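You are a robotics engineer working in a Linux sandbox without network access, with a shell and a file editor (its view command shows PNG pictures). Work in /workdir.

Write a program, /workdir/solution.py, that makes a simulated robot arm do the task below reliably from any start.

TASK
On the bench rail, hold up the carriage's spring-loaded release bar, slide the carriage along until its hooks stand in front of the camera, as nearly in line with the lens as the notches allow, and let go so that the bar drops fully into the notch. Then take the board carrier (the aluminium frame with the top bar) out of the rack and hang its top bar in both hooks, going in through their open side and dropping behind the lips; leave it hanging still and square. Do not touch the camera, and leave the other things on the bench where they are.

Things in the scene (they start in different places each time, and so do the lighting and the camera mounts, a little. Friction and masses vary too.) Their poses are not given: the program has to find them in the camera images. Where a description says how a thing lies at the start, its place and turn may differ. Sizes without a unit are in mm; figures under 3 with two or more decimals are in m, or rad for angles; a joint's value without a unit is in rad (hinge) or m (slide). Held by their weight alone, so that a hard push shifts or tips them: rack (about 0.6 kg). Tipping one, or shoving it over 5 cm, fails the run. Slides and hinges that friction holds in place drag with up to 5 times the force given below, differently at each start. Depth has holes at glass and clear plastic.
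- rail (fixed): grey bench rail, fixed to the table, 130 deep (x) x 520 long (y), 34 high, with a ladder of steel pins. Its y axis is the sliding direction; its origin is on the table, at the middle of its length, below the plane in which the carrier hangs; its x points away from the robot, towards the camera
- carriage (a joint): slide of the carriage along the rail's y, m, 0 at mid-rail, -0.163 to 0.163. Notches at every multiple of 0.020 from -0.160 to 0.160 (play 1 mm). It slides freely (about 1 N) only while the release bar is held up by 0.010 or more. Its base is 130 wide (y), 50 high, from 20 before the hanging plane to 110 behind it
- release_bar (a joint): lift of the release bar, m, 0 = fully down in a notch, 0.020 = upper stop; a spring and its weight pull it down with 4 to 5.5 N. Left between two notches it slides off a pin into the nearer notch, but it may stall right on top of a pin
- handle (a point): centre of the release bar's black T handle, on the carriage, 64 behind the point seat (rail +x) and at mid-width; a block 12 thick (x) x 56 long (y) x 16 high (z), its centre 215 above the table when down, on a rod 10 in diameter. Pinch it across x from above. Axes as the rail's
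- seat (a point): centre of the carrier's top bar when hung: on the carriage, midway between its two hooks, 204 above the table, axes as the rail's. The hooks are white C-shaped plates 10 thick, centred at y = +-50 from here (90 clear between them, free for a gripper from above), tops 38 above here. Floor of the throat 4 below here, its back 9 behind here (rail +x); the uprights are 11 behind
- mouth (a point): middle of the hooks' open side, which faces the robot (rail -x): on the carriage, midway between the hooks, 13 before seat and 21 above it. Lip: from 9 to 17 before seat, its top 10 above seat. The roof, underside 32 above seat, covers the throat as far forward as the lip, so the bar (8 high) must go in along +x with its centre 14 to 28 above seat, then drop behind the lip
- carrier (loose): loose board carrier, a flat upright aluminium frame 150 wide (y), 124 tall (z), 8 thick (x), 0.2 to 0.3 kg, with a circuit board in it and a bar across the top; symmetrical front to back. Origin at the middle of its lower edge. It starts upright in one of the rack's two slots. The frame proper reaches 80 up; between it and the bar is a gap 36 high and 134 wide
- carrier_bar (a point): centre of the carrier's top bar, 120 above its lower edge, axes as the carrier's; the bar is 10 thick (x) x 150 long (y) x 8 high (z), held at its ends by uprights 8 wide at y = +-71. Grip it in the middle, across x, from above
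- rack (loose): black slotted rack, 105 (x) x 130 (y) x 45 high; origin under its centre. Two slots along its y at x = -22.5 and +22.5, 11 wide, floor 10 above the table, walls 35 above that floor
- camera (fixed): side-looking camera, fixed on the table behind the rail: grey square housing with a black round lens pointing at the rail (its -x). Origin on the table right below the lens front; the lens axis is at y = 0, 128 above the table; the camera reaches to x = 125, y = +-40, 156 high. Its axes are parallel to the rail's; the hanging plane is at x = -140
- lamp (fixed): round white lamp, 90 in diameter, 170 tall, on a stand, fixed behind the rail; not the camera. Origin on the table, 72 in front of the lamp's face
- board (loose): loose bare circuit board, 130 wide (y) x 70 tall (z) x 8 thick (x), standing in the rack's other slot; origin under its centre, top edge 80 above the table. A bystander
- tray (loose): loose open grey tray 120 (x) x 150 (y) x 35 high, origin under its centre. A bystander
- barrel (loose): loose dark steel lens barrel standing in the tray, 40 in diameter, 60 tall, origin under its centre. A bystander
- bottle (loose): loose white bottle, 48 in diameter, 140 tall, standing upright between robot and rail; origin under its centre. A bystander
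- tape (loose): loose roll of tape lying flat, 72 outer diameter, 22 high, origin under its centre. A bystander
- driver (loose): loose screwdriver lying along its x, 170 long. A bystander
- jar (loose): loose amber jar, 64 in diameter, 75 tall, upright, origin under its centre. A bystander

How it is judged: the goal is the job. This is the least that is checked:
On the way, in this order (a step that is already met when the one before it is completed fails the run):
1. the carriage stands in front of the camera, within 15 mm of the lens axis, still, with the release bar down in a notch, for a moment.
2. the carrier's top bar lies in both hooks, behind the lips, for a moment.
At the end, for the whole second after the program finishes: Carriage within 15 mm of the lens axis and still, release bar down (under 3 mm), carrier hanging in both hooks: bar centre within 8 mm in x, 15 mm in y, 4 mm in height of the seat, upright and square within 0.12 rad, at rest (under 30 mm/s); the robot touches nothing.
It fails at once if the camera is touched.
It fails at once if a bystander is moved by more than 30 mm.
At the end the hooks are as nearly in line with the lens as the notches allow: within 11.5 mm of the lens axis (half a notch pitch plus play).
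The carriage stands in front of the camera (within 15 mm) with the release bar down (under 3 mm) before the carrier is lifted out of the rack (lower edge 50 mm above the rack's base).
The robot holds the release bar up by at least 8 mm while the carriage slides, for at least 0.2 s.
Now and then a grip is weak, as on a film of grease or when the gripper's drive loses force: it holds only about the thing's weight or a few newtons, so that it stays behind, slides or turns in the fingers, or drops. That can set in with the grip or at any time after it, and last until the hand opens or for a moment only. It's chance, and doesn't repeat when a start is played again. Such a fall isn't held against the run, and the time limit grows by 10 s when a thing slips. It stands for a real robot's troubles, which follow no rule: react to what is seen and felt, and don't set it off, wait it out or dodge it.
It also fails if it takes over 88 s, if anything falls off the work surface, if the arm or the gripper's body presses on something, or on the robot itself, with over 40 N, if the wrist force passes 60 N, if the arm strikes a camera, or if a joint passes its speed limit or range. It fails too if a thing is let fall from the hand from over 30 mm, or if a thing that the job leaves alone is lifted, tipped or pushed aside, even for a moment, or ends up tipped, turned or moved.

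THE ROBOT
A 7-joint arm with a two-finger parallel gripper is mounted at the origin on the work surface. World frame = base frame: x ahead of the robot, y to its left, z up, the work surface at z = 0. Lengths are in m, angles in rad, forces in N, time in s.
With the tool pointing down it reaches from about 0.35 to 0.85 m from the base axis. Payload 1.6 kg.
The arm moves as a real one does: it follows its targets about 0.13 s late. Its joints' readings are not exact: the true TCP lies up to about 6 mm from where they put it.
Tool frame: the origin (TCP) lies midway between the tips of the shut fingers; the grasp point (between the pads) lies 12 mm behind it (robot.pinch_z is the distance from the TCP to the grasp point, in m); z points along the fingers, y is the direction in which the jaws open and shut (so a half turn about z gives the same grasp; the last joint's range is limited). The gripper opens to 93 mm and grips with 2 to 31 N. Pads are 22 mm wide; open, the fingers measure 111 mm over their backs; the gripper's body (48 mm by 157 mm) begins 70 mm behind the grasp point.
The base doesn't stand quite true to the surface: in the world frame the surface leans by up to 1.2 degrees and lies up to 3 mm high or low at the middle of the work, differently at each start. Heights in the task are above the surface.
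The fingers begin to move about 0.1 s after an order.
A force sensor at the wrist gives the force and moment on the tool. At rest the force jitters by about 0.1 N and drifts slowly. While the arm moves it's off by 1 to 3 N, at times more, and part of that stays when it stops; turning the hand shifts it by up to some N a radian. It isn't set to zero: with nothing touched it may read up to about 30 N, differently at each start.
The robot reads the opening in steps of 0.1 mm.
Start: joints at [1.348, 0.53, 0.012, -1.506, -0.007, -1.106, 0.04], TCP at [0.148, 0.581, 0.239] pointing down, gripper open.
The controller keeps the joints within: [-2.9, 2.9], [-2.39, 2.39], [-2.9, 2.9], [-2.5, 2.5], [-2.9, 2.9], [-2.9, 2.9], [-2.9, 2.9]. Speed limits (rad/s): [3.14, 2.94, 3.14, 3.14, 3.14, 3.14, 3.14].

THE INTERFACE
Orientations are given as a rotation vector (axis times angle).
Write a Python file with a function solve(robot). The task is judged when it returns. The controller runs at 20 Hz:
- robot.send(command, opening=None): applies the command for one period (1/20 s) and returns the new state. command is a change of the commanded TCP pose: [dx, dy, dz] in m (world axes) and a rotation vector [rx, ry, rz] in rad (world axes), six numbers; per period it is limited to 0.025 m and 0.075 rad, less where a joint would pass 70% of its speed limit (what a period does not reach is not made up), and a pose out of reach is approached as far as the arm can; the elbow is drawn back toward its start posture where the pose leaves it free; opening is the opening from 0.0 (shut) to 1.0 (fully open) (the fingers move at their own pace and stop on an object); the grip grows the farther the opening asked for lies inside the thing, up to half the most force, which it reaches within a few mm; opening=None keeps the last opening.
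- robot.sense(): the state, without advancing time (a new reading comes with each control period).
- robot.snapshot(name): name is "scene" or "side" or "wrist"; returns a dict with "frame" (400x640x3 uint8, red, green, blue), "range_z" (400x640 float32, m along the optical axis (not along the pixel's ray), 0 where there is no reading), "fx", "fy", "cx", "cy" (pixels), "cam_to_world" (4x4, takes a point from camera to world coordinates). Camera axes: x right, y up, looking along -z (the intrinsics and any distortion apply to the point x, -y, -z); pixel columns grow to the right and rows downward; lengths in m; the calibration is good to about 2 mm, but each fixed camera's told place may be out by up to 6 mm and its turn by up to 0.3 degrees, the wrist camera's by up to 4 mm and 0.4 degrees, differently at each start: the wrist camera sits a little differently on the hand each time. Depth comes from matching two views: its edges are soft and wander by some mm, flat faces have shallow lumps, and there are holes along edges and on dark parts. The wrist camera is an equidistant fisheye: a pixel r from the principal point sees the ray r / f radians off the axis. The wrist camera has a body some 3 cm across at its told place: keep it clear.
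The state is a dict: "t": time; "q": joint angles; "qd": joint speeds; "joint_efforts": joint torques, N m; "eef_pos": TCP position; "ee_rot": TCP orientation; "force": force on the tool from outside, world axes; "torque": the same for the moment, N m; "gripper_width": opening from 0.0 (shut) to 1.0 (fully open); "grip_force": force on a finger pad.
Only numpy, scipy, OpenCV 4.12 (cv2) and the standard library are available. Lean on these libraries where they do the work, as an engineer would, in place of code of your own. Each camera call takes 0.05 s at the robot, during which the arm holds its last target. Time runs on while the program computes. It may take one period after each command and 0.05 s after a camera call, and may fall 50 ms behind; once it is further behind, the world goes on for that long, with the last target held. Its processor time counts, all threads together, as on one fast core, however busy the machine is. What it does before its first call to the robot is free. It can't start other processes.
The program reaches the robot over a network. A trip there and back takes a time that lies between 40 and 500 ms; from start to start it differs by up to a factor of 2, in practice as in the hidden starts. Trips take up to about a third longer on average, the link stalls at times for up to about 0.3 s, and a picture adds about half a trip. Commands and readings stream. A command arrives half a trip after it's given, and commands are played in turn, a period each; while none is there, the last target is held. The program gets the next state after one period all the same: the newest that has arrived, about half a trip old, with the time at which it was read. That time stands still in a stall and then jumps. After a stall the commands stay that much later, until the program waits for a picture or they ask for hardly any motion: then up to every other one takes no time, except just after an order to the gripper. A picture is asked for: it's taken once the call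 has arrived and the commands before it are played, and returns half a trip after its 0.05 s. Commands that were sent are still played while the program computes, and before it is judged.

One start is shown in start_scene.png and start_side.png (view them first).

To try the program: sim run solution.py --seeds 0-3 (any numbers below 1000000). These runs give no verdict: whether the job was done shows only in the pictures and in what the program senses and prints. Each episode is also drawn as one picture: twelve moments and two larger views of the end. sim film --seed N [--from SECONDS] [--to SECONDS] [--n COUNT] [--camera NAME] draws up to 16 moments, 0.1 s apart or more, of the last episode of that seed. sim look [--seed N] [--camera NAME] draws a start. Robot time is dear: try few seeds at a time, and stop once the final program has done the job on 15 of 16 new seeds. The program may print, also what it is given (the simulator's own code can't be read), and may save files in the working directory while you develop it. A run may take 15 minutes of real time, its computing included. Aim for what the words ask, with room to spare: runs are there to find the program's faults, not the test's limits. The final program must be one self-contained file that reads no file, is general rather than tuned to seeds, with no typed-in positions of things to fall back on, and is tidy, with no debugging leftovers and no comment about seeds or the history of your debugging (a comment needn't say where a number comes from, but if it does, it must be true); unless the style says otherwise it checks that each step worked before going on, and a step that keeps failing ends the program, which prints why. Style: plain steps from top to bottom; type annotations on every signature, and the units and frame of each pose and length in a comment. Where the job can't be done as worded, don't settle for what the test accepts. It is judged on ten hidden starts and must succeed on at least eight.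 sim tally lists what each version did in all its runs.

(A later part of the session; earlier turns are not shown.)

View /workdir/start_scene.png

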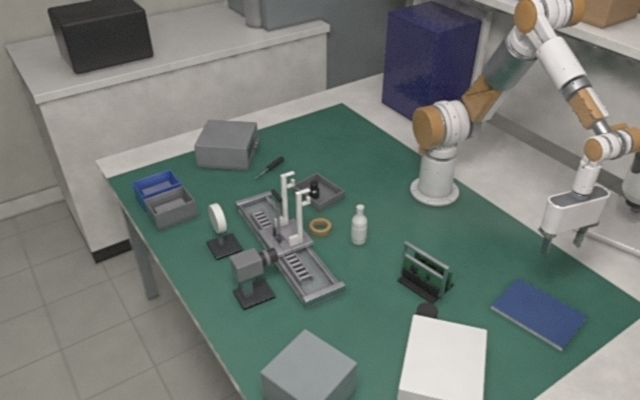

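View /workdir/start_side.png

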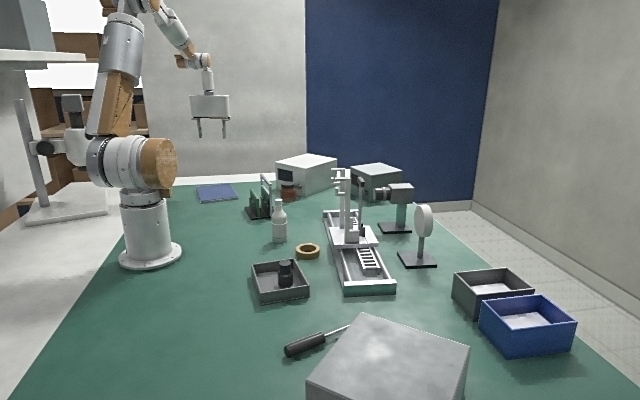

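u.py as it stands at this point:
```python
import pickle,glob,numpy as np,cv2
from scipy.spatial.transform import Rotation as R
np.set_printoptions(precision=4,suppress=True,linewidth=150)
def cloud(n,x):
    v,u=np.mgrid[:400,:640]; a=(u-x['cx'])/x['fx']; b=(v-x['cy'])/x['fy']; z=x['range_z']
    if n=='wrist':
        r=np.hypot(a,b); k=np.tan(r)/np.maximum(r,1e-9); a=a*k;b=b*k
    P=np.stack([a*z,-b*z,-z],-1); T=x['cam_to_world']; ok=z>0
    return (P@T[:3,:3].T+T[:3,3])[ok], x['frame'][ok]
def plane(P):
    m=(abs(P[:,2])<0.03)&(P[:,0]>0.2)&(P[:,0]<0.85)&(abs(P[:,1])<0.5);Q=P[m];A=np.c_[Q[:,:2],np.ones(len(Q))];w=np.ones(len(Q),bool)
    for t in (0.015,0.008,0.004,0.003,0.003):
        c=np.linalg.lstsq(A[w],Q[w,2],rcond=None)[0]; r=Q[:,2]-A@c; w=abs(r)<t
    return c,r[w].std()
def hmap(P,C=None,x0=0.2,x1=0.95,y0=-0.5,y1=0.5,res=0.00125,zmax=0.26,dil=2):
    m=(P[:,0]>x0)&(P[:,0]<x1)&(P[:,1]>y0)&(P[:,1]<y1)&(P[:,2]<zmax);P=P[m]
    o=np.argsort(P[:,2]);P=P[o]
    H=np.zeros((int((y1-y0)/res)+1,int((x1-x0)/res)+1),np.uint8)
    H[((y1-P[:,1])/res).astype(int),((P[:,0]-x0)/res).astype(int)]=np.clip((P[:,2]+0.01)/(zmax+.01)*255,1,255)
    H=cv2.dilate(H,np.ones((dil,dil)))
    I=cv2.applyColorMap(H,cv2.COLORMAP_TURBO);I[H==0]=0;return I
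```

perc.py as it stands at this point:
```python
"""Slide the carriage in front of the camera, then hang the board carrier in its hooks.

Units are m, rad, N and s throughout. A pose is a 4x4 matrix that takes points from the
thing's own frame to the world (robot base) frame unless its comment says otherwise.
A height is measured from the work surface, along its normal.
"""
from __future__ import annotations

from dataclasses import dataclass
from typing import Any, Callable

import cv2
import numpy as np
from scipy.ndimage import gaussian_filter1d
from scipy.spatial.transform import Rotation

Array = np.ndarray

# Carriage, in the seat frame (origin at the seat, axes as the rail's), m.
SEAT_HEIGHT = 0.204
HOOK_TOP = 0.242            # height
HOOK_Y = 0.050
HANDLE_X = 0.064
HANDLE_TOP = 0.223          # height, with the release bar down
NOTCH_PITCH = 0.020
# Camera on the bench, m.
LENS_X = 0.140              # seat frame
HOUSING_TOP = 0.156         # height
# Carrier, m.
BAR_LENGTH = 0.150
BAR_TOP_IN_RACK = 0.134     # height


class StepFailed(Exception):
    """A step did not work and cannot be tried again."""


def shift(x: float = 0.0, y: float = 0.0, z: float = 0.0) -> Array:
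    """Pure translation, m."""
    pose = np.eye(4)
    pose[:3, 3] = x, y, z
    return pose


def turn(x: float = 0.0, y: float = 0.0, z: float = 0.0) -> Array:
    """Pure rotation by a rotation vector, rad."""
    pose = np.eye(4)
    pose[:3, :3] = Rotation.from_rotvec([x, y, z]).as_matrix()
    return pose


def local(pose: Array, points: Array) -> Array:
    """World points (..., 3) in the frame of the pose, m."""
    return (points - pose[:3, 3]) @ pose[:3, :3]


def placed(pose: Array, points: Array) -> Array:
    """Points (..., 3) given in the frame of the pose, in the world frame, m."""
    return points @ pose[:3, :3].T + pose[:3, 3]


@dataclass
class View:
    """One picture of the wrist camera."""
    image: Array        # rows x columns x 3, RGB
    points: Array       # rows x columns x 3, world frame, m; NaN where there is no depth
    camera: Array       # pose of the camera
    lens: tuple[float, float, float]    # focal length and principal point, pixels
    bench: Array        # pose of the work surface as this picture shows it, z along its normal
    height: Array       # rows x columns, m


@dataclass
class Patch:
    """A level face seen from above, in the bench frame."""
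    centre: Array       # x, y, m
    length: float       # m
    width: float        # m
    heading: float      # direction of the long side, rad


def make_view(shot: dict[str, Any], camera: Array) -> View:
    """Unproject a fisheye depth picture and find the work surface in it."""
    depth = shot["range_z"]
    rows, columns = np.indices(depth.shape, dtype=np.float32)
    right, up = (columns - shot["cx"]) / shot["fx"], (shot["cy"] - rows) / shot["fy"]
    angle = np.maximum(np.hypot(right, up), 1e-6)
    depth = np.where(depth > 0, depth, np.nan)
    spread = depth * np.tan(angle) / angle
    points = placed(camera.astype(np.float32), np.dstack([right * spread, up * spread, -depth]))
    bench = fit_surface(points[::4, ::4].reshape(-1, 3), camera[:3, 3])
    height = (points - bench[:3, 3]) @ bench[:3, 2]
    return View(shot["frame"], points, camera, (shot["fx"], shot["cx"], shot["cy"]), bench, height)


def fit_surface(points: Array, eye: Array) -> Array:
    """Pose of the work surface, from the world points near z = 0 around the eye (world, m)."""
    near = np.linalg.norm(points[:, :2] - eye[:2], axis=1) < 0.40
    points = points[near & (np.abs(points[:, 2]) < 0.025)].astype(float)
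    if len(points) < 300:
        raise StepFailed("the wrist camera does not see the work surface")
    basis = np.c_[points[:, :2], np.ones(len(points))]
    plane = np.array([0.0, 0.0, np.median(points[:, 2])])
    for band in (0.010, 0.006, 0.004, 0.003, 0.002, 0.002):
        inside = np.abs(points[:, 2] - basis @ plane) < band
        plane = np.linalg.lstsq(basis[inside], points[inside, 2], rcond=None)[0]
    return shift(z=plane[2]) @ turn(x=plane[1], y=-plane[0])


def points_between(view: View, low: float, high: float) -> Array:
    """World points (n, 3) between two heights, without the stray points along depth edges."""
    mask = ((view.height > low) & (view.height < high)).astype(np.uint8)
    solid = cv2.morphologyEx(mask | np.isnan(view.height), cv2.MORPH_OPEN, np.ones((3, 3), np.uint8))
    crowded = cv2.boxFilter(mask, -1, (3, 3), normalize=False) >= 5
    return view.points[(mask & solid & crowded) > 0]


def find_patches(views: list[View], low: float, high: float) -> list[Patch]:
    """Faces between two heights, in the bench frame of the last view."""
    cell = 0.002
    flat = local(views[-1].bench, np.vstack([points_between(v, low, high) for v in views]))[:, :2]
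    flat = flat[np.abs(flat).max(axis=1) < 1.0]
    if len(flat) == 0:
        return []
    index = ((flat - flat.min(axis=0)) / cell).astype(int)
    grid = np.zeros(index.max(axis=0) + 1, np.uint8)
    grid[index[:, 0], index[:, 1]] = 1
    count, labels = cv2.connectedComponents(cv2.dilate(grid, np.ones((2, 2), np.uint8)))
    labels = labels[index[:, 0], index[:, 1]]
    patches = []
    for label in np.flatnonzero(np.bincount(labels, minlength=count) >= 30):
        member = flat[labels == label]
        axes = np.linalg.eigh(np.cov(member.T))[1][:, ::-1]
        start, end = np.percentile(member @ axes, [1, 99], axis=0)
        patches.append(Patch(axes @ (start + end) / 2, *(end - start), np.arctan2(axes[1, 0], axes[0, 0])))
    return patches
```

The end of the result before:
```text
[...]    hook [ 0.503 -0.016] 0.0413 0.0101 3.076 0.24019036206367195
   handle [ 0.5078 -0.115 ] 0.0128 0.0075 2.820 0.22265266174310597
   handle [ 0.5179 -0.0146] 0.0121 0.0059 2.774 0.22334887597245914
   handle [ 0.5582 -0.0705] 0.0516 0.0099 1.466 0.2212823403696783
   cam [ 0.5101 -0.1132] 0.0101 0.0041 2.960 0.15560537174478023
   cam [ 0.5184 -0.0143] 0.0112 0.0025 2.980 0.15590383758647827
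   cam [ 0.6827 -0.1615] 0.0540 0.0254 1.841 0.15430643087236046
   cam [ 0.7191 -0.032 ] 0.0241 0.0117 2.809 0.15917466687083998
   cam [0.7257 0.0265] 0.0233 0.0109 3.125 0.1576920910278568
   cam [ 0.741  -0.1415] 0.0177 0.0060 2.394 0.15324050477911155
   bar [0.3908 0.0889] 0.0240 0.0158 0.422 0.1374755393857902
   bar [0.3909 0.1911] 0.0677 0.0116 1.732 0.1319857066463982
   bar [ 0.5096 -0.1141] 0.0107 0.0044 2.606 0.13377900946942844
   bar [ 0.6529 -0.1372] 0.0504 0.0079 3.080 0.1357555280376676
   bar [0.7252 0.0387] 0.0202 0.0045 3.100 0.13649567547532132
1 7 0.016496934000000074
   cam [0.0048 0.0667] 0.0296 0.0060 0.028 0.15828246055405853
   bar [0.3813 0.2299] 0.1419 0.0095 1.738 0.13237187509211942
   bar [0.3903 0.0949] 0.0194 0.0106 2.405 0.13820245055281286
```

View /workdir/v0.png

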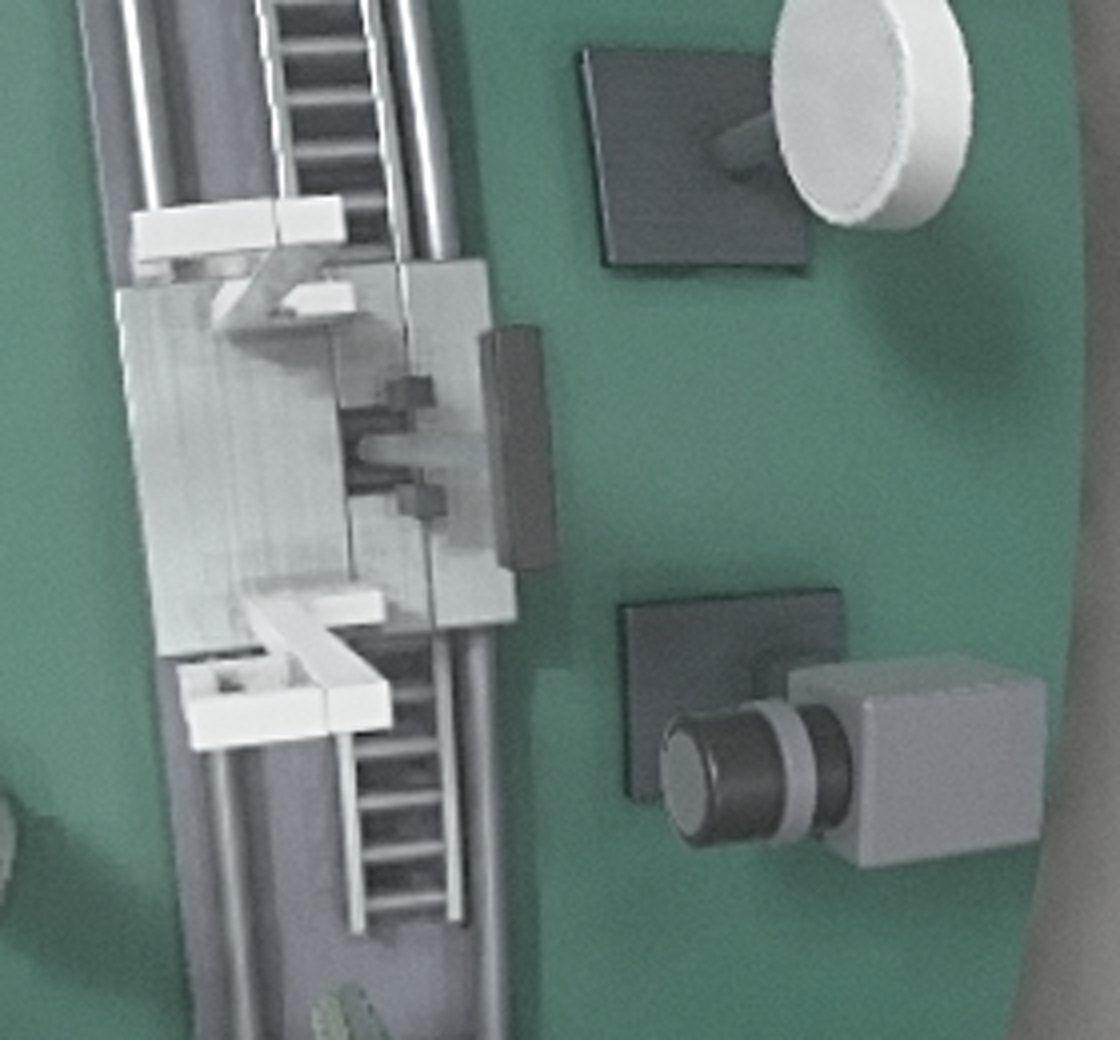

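```bash
cd /workdir; cat > rest.py <<'E'


def find_carriage(views: list[View]) -> tuple[Array, float] | None:
    """Pose of the seat and the lift of the release bar (m), from the hooks and the handle."""
    bench = views[-1].bench
    hooks = [p for p in find_patches(views, HOOK_TOP - 0.005, HOOK_TOP + 0.004)
             if 0.028 < p.length < 0.050 and p.width < 0.018]
    handles = [p for p in find_patches(views, HANDLE_TOP - 0.006, HANDLE_TOP + 0.020)
               if 0.044 < p.length < 0.068 and p.width < 0.022]
    for first, second in combinations(hooks, 2):
        span = second.centre - first.centre
        if abs(np.linalg.norm(span) - 2 * HOOK_Y) > 0.008:
            continue
        middle = (first.centre + second.centre) / 2
        for handle in handles:
            back = np.array([span[1], -span[0]]) / np.linalg.norm(span)
            back *= np.sign(back @ (handle.centre - middle))
            origin = handle.centre - HANDLE_X * back
            if np.linalg.norm(origin - middle) > 0.012:
                continue
            seat = bench @ shift(*origin, SEAT_HEIGHT) @ turn(z=np.arctan2(back[1], back[0]))
            seat = seat @ shift(y=local(seat, placed(bench, np.r_[middle, 0.0]))[1])
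            tops = local(seat, np.vstack([points_between(v, 0.21, 0.25) for v in views]))
            on_handle = (np.abs(tops[:, 0] - HANDLE_X) < 0.004) & (np.abs(tops[:, 1]) < 0.022)
            on_hooks = ((np.abs(np.abs(tops[:, 1]) - HOOK_Y) < 0.003) & (np.abs(tops[:, 0]) < 0.014)
                        & (tops[:, 2] > HOOK_TOP - SEAT_HEIGHT - 0.006))
            if min(on_handle.sum(), on_hooks.sum()) < 10:
                continue
            hook_z, handle_z = np.median(tops[on_hooks, 2]), np.median(tops[on_handle, 2])
            seat = seat @ shift(z=hook_z - (HOOK_TOP - SEAT_HEIGHT))
            return square_to_rail(seat, views), handle_z - hook_z + HOOK_TOP - HANDLE_TOP
    return None


def square_to_rail(seat: Array, views: list[View]) -> Array:
    """Turn the seat's pose about its z until the rail's long ribs run along its y."""
    ribs = local(seat, np.vstack([points_between(v, 0.016, 0.036) for v in views]))
    ribs = ribs[(ribs[:, 0] > -0.03) & (ribs[:, 0] < 0.12) & (np.abs(ribs[:, 1]) < 0.24)]
    angles = np.linspace(-0.06, 0.06, 61)
    sharpness = []
    for angle in angles:
        across = ribs[:, 0] * np.cos(angle) + ribs[:, 1] * np.sin(angle)
        profile = np.histogram(across, bins=400, range=(-0.055, 0.145))[0].astype(float)
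        sharpness.append(np.sum(gaussian_filter1d(profile, 3) ** 2))
    return seat @ turn(z=angles[np.argmax(sharpness)])


def find_lens(views: list[View], seat: Array) -> float | None:
    """Place of the lens axis along the seat's y, m, from the top of the camera's housing."""
    for patch in find_patches(views, HOUSING_TOP - 0.005, HOUSING_TOP + 0.004):
        x, y, _ = local(seat, placed(views[-1].bench, np.r_[patch.centre, HOUSING_TOP]))
        if LENS_X + 0.05 < x < LENS_X + 0.125 and abs(y) < 0.34 and patch.width > 0.038 and patch.length < 0.10:
            return y
    return None


def centre_line(view: View, face: Array, half_length: float, edges: tuple[float, ...]) -> float:
    """Offset along y, m, of a top face's middle from the pose given for it.

    The face has sharp colour edges along its x, on both sides, at the distances `edges` (m).
    """
    step = 0.0001
    across = np.arange(-max(edges) - 0.006, max(edges) + 0.006, step)
    x, y = np.meshgrid(np.linspace(-half_length, half_length, 40), across)
    ray = local(view.camera, placed(face, np.dstack([x, y, np.zeros_like(x)])))
    focal, cx, cy = view.lens
    radius = np.hypot(ray[..., 0], ray[..., 1])
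    scale = focal * np.arctan2(radius, -ray[..., 2]) / radius
    strip = cv2.remap(view.image.astype(np.float32), (cx + scale * ray[..., 0]).astype(np.float32),
                      (cy - scale * ray[..., 1]).astype(np.float32), cv2.INTER_CUBIC)
    contrast = np.linalg.norm(gaussian_filter1d(strip, 4, axis=0, order=1), axis=2).mean(axis=1)
    offsets = np.arange(-0.003, 0.003, step)
    score = sum(np.interp(offsets + side * edge, across, np.sqrt(contrast)) for edge in edges for side in (-1, 1))
    return offsets[np.argmax(score)]


def find_bar(views: list[View], top: float, tolerance: float) -> Array | None:
    """Pose of the centre of the carrier's bar, whose top face stands at about the given height."""
    bench = views[-1].bench
    for patch in find_patches(views, top - tolerance, top + tolerance):
        if abs(patch.length - BAR_LENGTH) < 0.025 and patch.width < 0.020:
            yaw = patch.heading % np.pi - np.pi / 2
            bar = bench @ shift(*patch.centre, top) @ turn(z=yaw)
            face = local(bar, np.vstack([points_between(v, top - tolerance, top + tolerance) for v in views]))
            face = face[(np.abs(face[:, 0]) < 0.003) & (np.abs(face[:, 1]) < 0.06)]
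            if len(face) > 20:
                return bar @ shift(z=np.median(face[:, 2]) - BAR_HEIGHT / 2)
    return None


class Arm:
    """The robot, with the pose it has been told to hold and its wrist camera."""

    def __init__(self, robot: Any) -> None:
        self.robot = robot
        self.state = robot.sense()
        self.target = self.pose()
        self.camera_error = np.zeros(3)     # told minus true place of the wrist camera, tool frame, m

    def pose(self) -> Array:
        """Measured pose of the TCP."""
        return shift(*self.state["eef_pos"]) @ turn(*self.state["ee_rot"])

    def gap(self) -> float:
        """Measured distance between the pads, m."""
        return self.state["gripper_width"] * FULL_GAP

    def step(self, pose: Array, gap: float | None = None) -> None:
        """Command a TCP pose, and a distance between the pads (m), for one period."""
        rotation = Rotation.from_matrix(pose[:3, :3] @ self.target[:3, :3].T).as_rotvec()
        self.state = self.robot.send(np.r_[pose[:3, 3] - self.target[:3, 3], rotation],
                                     None if gap is None else gap / FULL_GAP)
        self.target = pose

    def move(self, goal: Array, speed: float = 0.35, stop: Callable[[], bool] | None = None) -> bool:
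        """Go straight to a TCP pose, at no more than the speed (m/s). False if `stop` cut it short."""
        start = self.target
        line = goal[:3, 3] - start[:3, 3]
        rotation = Rotation.from_matrix(goal[:3, :3] @ start[:3, :3].T).as_rotvec()
        distance = np.linalg.norm(line)
        duration = max(np.pi / 2 * distance / speed, np.pi / 2 * np.linalg.norm(rotation) / TURN_SPEED,
                       np.pi * np.sqrt(distance / (2 * ACCELERATION)), 2 * PERIOD)
        for phase in np.linspace(0, np.pi, int(np.ceil(duration / PERIOD)) + 1)[1:]:
            share = (1 - np.cos(phase)) / 2
            pose = turn(*share * rotation) @ start
            pose[:3, 3] = start[:3, 3] + share * line
            self.step(pose)
            if stop and stop():
                return False
        return True

    def settle(self, stop: Callable[[], bool] | None = None) -> bool:
        """Wait until the arm has caught up with its target. False if `stop` cut it short."""
        for _ in range(int(1.2 / PERIOD)):
            self.step(self.target)
            if stop and stop():
                return False
            if (np.linalg.norm(self.state["eef_pos"] - self.target[:3, 3]) < 0.002
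                    and np.abs(self.state["qd"]).max() < 0.015):
                break
        return True

    def force(self) -> Array:
        """Wrist force averaged over a few periods, world axes, N."""
        readings = []
        for _ in range(3):
            self.step(self.target)
            readings.append(self.state["force"])
        return np.mean(readings, axis=0)

    def pushed(self, rest: Array, limit: float) -> Callable[[], bool]:
        """A test for the wrist force lying further than the limit from its value at rest, N."""
        return lambda: np.linalg.norm(self.state["force"] - rest) > limit

    def open(self, gap: float) -> None:
        """Open the fingers to a distance between the pads, m."""
        for _ in range(int(3.0 / PERIOD)):
            self.step(self.target, gap)
            if abs(self.gap() - gap) < 0.003:
                return
        raise StepFailed("the fingers do not open")

    def grip(self, thickness: float) -> bool:
        """Shut the fingers. True if they hold something of the given thickness, m."""
        gaps = []
        for _ in range(int(2.0 / PERIOD)):
            self.step(self.target, 0.0)
            gaps.append(self.gap())
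            if len(gaps) > 4 and gaps[-1] < thickness + 0.004 and gaps[-4] - gaps[-1] < 0.0003:
                break
        return abs(self.gap() - thickness) < 0.003

    def look(self) -> View:
        """Take a picture with the wrist camera, once the arm is still."""
        self.settle()
        shot = self.robot.snapshot("wrist")
        self.state = self.robot.sense()
        return make_view(shot, shift(*self.target[:3, :3] @ -self.camera_error) @ shot["cam_to_world"])

    def look_from(self, eye: Array) -> View:
        """Take a picture from the origin of a level pose, with the jaws along its x."""
        self.move(tool_at(eye) @ shift(*-CAMERA_IN_TOOL))
        return self.look()


def tool_at(frame: Array, depth: float = 0.0) -> Array:
    """TCP pose that points down the frame's z, with the jaws along its x, `depth` (m) below its origin."""
    return frame @ shift(z=-depth) @ turn(z=np.pi / 2) @ turn(x=np.pi)


def calibrate_camera(arm: Arm) -> None:
    """Measure how far the wrist camera sits from its told place, from its view of the open fingers."""
    view = arm.look()
    fingers = local(arm.pose(), view.points.reshape(-1, 3))
    fingers = fingers[(np.abs(fingers[:, 2] + 0.025) < 0.012) & (np.abs(fingers[:, 0]) < 0.02)]
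    pads, fronts = [], []
    for side in (-1, 1):
        finger = fingers[np.abs(fingers[:, 1] - side * arm.gap() / 2) < 0.015]
        face = finger[np.abs(finger[:, 0]) < 0.005]
        if len(face) < 30:
            raise StepFailed("the wrist camera does not see the fingers")
        pads.append(np.median(face[:, 1]))
        fronts.append(np.percentile(finger[:, 0], 95))
    arm.camera_error = np.array([np.mean(fronts) - FINGER_HALF_WIDTH, np.mean(pads), 0.0])
    print("cal", arm.camera_error, pads, fronts)


def survey(arm: Arm) -> tuple[Array, float, Array]:
    """Sweep the arm's reach. Returns the seat's pose, the lens's y in that frame (m) and the bar's pose."""
    arm.move(shift(z=0.10) @ arm.target)
    views = []
    for y in (0.32, 0.06, -0.20, -0.40):
        views.append(arm.look_from(shift(0.52, y, 0.53)))
        carriage = find_carriage(views[-1:]) or find_carriage(views)
        lens_y = find_lens(views, carriage[0]) if carriage else None
        bar = find_bar(views, BAR_TOP_IN_RACK, 0.006)
        if lens_y is not None and bar is not None:
            return carriage[0], lens_y, bar
    raise StepFailed("the carriage, the camera and the carrier were not all found")


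def measure_carriage(arm: Arm, seat: Array) -> tuple[View, Array, float]:
    """Look down on the carriage. Returns the picture, the seat's pose and the release bar's lift (m)."""
    for eye in (shift(x=0.07, z=0.25), shift(x=0.05, y=0.03, z=0.32)):
        view = arm.look_from(seat @ eye)
        carriage = find_carriage([view])
        if carriage:
            seat, lift = carriage
            hooks = seat @ shift(z=HOOK_TOP - SEAT_HEIGHT)
            dy = centre_line(view, hooks, 0.012, (HOOK_Y - 0.005, HOOK_Y + 0.005))
            print("carriage", seat[:3, 3], np.arctan2(seat[1, 0], seat[0, 0]), dy, lift)
            return view, seat @ shift(y=dy), lift
    raise StepFailed("the carriage is not where it should be")


def measure_lens(view: View, seat: Array) -> float | None:
    """Place of the lens axis along the seat's y, m, from a picture taken above that axis."""
    y = find_lens([view], seat)
    if y is None:
        return None
    housing = seat @ shift(LENS_X + 0.09, y, HOUSING_TOP - SEAT_HEIGHT)
    dy = centre_line(view, housing, 0.025, (HOUSING_HALF_WIDTH,))
    print("lens", y, dy)
    return y + dy


def slide_carriage(arm: Arm, seat: Array, lift: float, travel: float) -> Array:
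    """Hold the release bar up, slide by `travel` along the seat's y (m) and let go.

    `lift` is the bar's lift beforehand (m). Returns the pose to which the seat has been brought.
    """
    handle = seat @ shift(x=HANDLE_X, z=HANDLE_TOP - SEAT_HEIGHT)
    arm.step(arm.target, APPROACH_GAP)
    arm.move(tool_at(handle, -0.03))
    arm.settle()
    rest = arm.force()
    slid = 0.0
    if arm.move(tool_at(handle, HANDLE_GRIP_DEPTH - lift), 0.10, arm.pushed(rest, 8.0)) and arm.settle():
        rest = arm.force()
        if arm.grip(HANDLE_THICKNESS):
            print("gripped", arm.state["t"], arm.state["force"] - rest)
            raised = tool_at(handle, HANDLE_GRIP_DEPTH - RELEASE_LIFT)
            arm.move(raised, 0.05)
            arm.settle()
            holding = arm.force()
            print("lifted", arm.state["t"], holding - rest)
            goal = tool_at(handle @ shift(y=travel), HANDLE_GRIP_DEPTH - RELEASE_LIFT)
            blocked = arm.pushed(holding, 10.0)
            if arm.move(goal, 0.08, blocked) and arm.settle(blocked):
                print("slid", arm.state["t"], arm.state["force"] - rest)
                arm.move(tool_at(handle @ shift(y=travel), HANDLE_GRIP_DEPTH - 0.002), 0.04, arm.pushed(rest, 10.0))
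                arm.settle()
                print("lowered", arm.state["t"], arm.state["force"] - rest)
            slid = local(handle, arm.target[:3, 3])[1]
    arm.open(APPROACH_GAP)
    arm.move(tool_at(handle @ shift(y=slid), -0.05), 0.20)
    return seat @ shift(y=slid)


def align_carriage(arm: Arm, seat: Array, lens_y: float) -> Array:
    """Bring the carriage into the notch nearest the lens axis. Returns the seat's pose there."""
    above_lens = arm.look_from(seat @ shift(0.10, lens_y, 0.25))
    lens_y = measure_lens(above_lens, square_to_rail(seat, [above_lens]))
    if lens_y is None:
        raise StepFailed("the camera is not where it should be")
    lens = placed(square_to_rail(seat, [above_lens]), np.array([HANDLE_X, lens_y, 0.0]))
    _, seat, lift = measure_carriage(arm, seat)
    lens_y = local(seat, lens)[1]
    for _ in range(ATTEMPTS):
        travel = NOTCH_PITCH * round(lens_y / NOTCH_PITCH)
        print("plan", lens_y, travel)
        seat = slide_carriage(arm, seat, lift, travel)
        view, seat, lift = measure_carriage(arm, seat)
        lens_y = measure_lens(view, seat) or local(seat, lens)[1]
        print(f"hooks {lens_y * 1000:+.1f} mm from the lens axis, release bar {lift * 1000:.1f} mm up")
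        if abs(lens_y) < 0.0105 and lift < 0.0025:
            return seat
    raise StepFailed("the carriage does not come to rest in front of the camera")


def bar_in_hand(arm: Arm) -> Array | None:
    """Pose of the held bar's centre in the tool frame, from the half of it under the wrist camera."""
    points = local(arm.pose(), arm.look().points.reshape(-1, 3))
    near = points[(np.abs(points[:, 1]) < 0.003) & (points[:, 0] > 0.02) & (points[:, 0] < 0.11)
                  & (np.abs(points[:, 2] + 0.02) < 0.04)]
    middle = near[near[:, 0] < 0.055]
    if len(middle) < 50:
        return None
    slope, top = theilslopes(middle[::4, 2], middle[::4, 0], method="joint")[:2]
    face = near[np.abs(near[:, 2] - top - slope * near[:, 0]) < 0.002]
    slope, top = np.polyfit(face[:, 0], face[:, 2], 1)
    line = shift(z=top) @ turn(y=-np.arctan(slope))
    end = np.percentile(local(line, face)[:, 0], 99.5)
    print("in hand", arm.state["t"], top, slope, end, arm.state["grip_force"])
    return line @ shift(x=end - BAR_LENGTH / 2, z=BAR_HEIGHT / 2) @ np.linalg.inv(tool_at(np.eye(4)))


def hang_carrier(arm: Arm, bar: Array, seat: Array) -> None:
    """Baseline."""
    arm.move(tool_at(seat @ shift(x=-0.05), -0.10))
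    view = arm.look_from(shift(z=0.33) @ bar)
    bar = find_bar([view], BAR_TOP_IN_RACK, 0.006)
    view = arm.look_from(shift(z=0.24) @ bar)
    print("bar", bar[:3, 3])
    bar = find_bar([view], BAR_TOP_IN_RACK, 0.006)
    print("bar", bar[:3, 3])
    arm.move(tool_at(bar, -0.02))
    arm.settle()
    rest = arm.force()
    arm.move(tool_at(bar, BAR_GRIP_DEPTH), 0.10, arm.pushed(rest, 6.0))
    arm.settle()
    rest = arm.force()
    print(arm.grip(BAR_THICKNESS), arm.state["t"], arm.state["force"] - rest)
    arm.move(tool_at(bar, BAR_GRIP_DEPTH - 0.015), 0.05)
    held = bar_in_hand(arm)
    print("weight", arm.force() - rest)
    arm.move(tool_at(bar, BAR_GRIP_DEPTH - 0.16), 0.2)
    front = seat @ shift(x=-0.036, z=0.021)
    arm.move(tool_at(front @ shift(x=-0.02, z=0.065), BAR_GRIP_DEPTH), 0.25)
    arm.move(tool_at(front, BAR_GRIP_DEPTH), 0.15)
    held = bar_in_hand(arm)
    tool = np.linalg.inv(held)
    arm.move(front @ tool, 0.05)
    arm.settle()
    rest = arm.force()
    print(arm.move(seat @ shift(z=0.021) @ tool, 0.05, arm.pushed(rest, 5.0)))
    arm.settle()
    print("in", arm.force() - rest)
    print(arm.move(seat @ shift(z=-0.003) @ tool, 0.02, arm.pushed(rest, 4.0)))
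    arm.settle()
    print("down", arm.force() - rest, local(seat, (arm.pose() @ held)[:3, 3]))
    arm.open(APPROACH_GAP)
    arm.move(tool_at(seat, -0.07), 0.15)
    view = arm.look_from(seat @ shift(x=0.0, z=0.25))


def solve(robot: Any) -> None:
    """Do the job, or print why it could not be done."""
    arm = Arm(robot)
    try:
        calibrate_camera(arm)
        seat, lens_y, bar = survey(arm)
        print(arm.state["t"], seat[:3, 3], lens_y, bar[:3, 3])
        seat = align_carriage(arm, seat, lens_y)
        hang_carrier(arm, bar, seat)
    except StepFailed as failure:
        print(f"stopped: {failure}")
E
python3 - <<'E'
s=open('perc.py').read()+open('rest.py').read()
s=s.replace("from typing import","from itertools import combinations\nfrom typing import").replace("import Rotation\n","import Rotation\nfrom scipy.stats import theilslopes\n")
s=s.replace("BAR_TOP_IN_RACK = 0.134     # height\n","""BAR_THICKNESS = 0.010
BAR_HEIGHT = 0.008
BAR_TOP_IN_RACK = 0.134     # height
HOUSING_HALF_WIDTH = 0.028
HANDLE_THICKNESS = 0.012
PERIOD = 0.05
FULL_GAP = 0.093
APPROACH_GAP = 0.036
FINGER_HALF_WIDTH = 0.010
CAMERA_IN_TOOL = np.array([0.071, 0.024, -0.152])
TURN_SPEED = 1.0
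ACCELERATION = 1.0
HANDLE_GRIP_DEPTH = 0.028
BAR_GRIP_DEPTH = 0.028
RELEASE_LIFT = 0.016
ATTEMPTS = 4
""")
open('solution.py','w').write(s)
E
cat > wrap.txt <<'E'

import pickle as _pk, time as _tm, os as _os, traceback as _tb
np.set_printoptions(precision=4, suppress=True, linewidth=150)
_solve = solve
class _Rec:
    def __init__(s, r): s.r=r; s.log=[]; s.snaps=[]; s.pinch_z=r.pinch_z
    def sense(s): return s.r.sense()
    def send(s, c, o=None):
        st=s.r.send(c,o); s.log.append((st,np.array(c),o)); return st
    def snapshot(s,n):
        x=s.r.snapshot(n); s.snaps.append((n,x,s.r.sense())); return x
def solve(robot):
    r=_Rec(robot)
    try: _solve(r)
    except Exception: print(_tb.format_exc())
    f=f'data/r_{_tm.time():.0f}_{_os.getpid()}.pkl'; print('LOG',f, 'maxF', max(np.linalg.norm(l[0]['force']-r.log[0][0]['force']) for l in r.log))
    _pk.dump({'log':r.log,'snaps':r.snaps},open(f,'wb'))
E
cat > go.sh <<'E'
cat solution.py wrap.txt > dev.py; sim run dev.py --seeds $1 | tee -a runs.txt
E
python3 -c "
from solution import *
print(tool_at(np.eye(4)).round(2))"; sh go.sh 1-2
```

```text
[[ 0.  1.  0.  0.]
 [ 1. -0. -0.  0.]
 [ 0.  0. -1.  0.]
 [ 0.  0.  0.  1.]]
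seed 1: ran (46.93 s, 0.1 s of it while the program computed)
  peaks (forces smoothed over 0.04 s; joint_speed as a share of its limit): {'wrist_N': 20.52, 'joint_speed': 0.27}
  printed:
    cal [ 0.     -0.0027  0.    ] [np.float64(-0.04924367871207808), np.float64(0.043835604213315935)] [np.float64(0.009801549395040033), np.float64(0.010277365625015288)]
    9.85 [0.5452 0.0693 0.2042] -0.10976191462282094 [ 0.4454 -0.2794  0.1318]
    lens -0.10800628018640876 0.00019999999999999445
    carriage [0.5464 0.0688 0.2046] 0.11103305466114402 0.0002999999999999943 -0.00013915853344062534
    plan -0.10751687571951156 -0.1
    gripped 16.2083 [-1.1666 -0.2439  1.5343]
    lifted 17.2167 [-0.0996 -0.5318 -4.8135]
    slid 19.4667 [-0.8049  2.2557 -4.9282]
    lowered 20.3167 [-0.9031  0.6466 -4.2846]
    carriage [ 0.5577 -0.0306  0.2043] 0.11177639333597729 0.00019999999999999445 2.6782899996441456e-05
    lens -0.007254905941074034 -0.0004000000000000045
    hooks -7.7 mm from the lens axis, release bar 0.0 mm up
    bar [ 0.4452 -0.2832  0.1325]
    bar [ 0.4451 -0.2836  0.1325]
    True 31.8417 [-0.2123  0.0962  0.2994]
    in hand 32.9083 -0.04131648641186811 0.0036747252464566574 0.07285930304656472 15.499787499429658
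    weight [-0.1148  0.0796 -2.114 ]
    in hand 37.9667 -0.010330576179946068 -0.014262061143951033 0.07298471953958037 15.499677155166864
    False
    in [-12.7136  -0.9657  16.3909]
    False
    down [-12.7635  -0.916   16.687 ] [-0.0071 -0.0008  0.0224]
    LOG data/r_1799215495_4046.pkl maxF 20.260713442815828
seed 2: stopped at 40.52 s: the arm or the gripper's body pressed on something with over 40 N (gripper body/arm wrist3 on carriage_c6) (40.52 s)
  peaks (forces smoothed over 0.04 s; joint_speed as a share of its limit): {'wrist_N': 40.34, 'joint_speed': 0.27}
  printed:
    cal [-0.0009  0.0007  0.    ] [np.float64(-0.045932780102203814), np.float64(0.04727516700018728)] [np.float64(0.00918220725748415), np.float64(0.00901062735802082)]
    7.4917 [ 0.4919 -0.0687  0.2027] -0.0746763297256717 [0.3812 0.2271 0.1329]
    lens -0.07813637140363847 9.999999999999462e-05
    carriage [ 0.4934 -0.07    0.2033] -0.0988118267921029 9.999999999999462e-05 -7.49152835401723e-05
    plan -0.07684628949418135 -0.08
    gripped 15.2083 [-3.0786  0.4674  3.0311]
    lifted 16.2583 [-4.6818  0.8508 -4.8829]
    slid 18.25 [-3.962   1.5638 -4.4444]
    lowered 19.15 [-5.8279  0.643  -4.1151]
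    carriage [ 0.486  -0.15    0.2021] -0.09633143281849252 9.999999999999462e-05 -3.1249792333959414e-05
    lens 0.0029216230753120907 0.0004999999999999939
    hooks +3.4 mm from the lens axis, release bar -0.0 mm up
    bar [0.3807 0.2265 0.1334]
    bar [0.381  0.2264 0.1333]
    True 31.3833 [-0.1266 -0.1994  0.8313]
    in hand 32.9667 -0.04599388136689373 0.002538304270761041 0.07446809221693211 15.49999245791696
    weight [-0.3514 -0.1433 -2.2304]
    in hand 38.95 -0.10261594071834473 2.1272622822119764 0.11382514075458543 15.500029610702768
seed 1 drawn, picture: /workdir/pics/film_4_1.png
seed 2 drawn, picture: /workdir/pics/film_4_2.png
2 run
```

View /workdir/pics/film_4_1.png

```bash
cd /workdir; cat > show.py <<'E'
from u import *
import sys
D=pickle.load(open(sys.argv[1],'rb')); S=D['snaps']; idx=[int(a) for a in sys.argv[2:]] or range(len(S))
ims=[]
for i in idx:
    im=S[i][1]['frame'][...,::-1].copy(); cv2.putText(im,f"{i} t={S[i][2]['t']:.1f}",(5,390),0,0.8,(0,0,255),2); ims.append(im)
while len(ims)%3: ims.append(ims[0]*0)
cv2.imwrite('v0.png',np.vstack([np.hstack(ims[i:i+3]) for i in range(0,len(ims),3)]))
E
python3 show.py data/r_1799215495_4046.pkl
```

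View /workdir/v0.png

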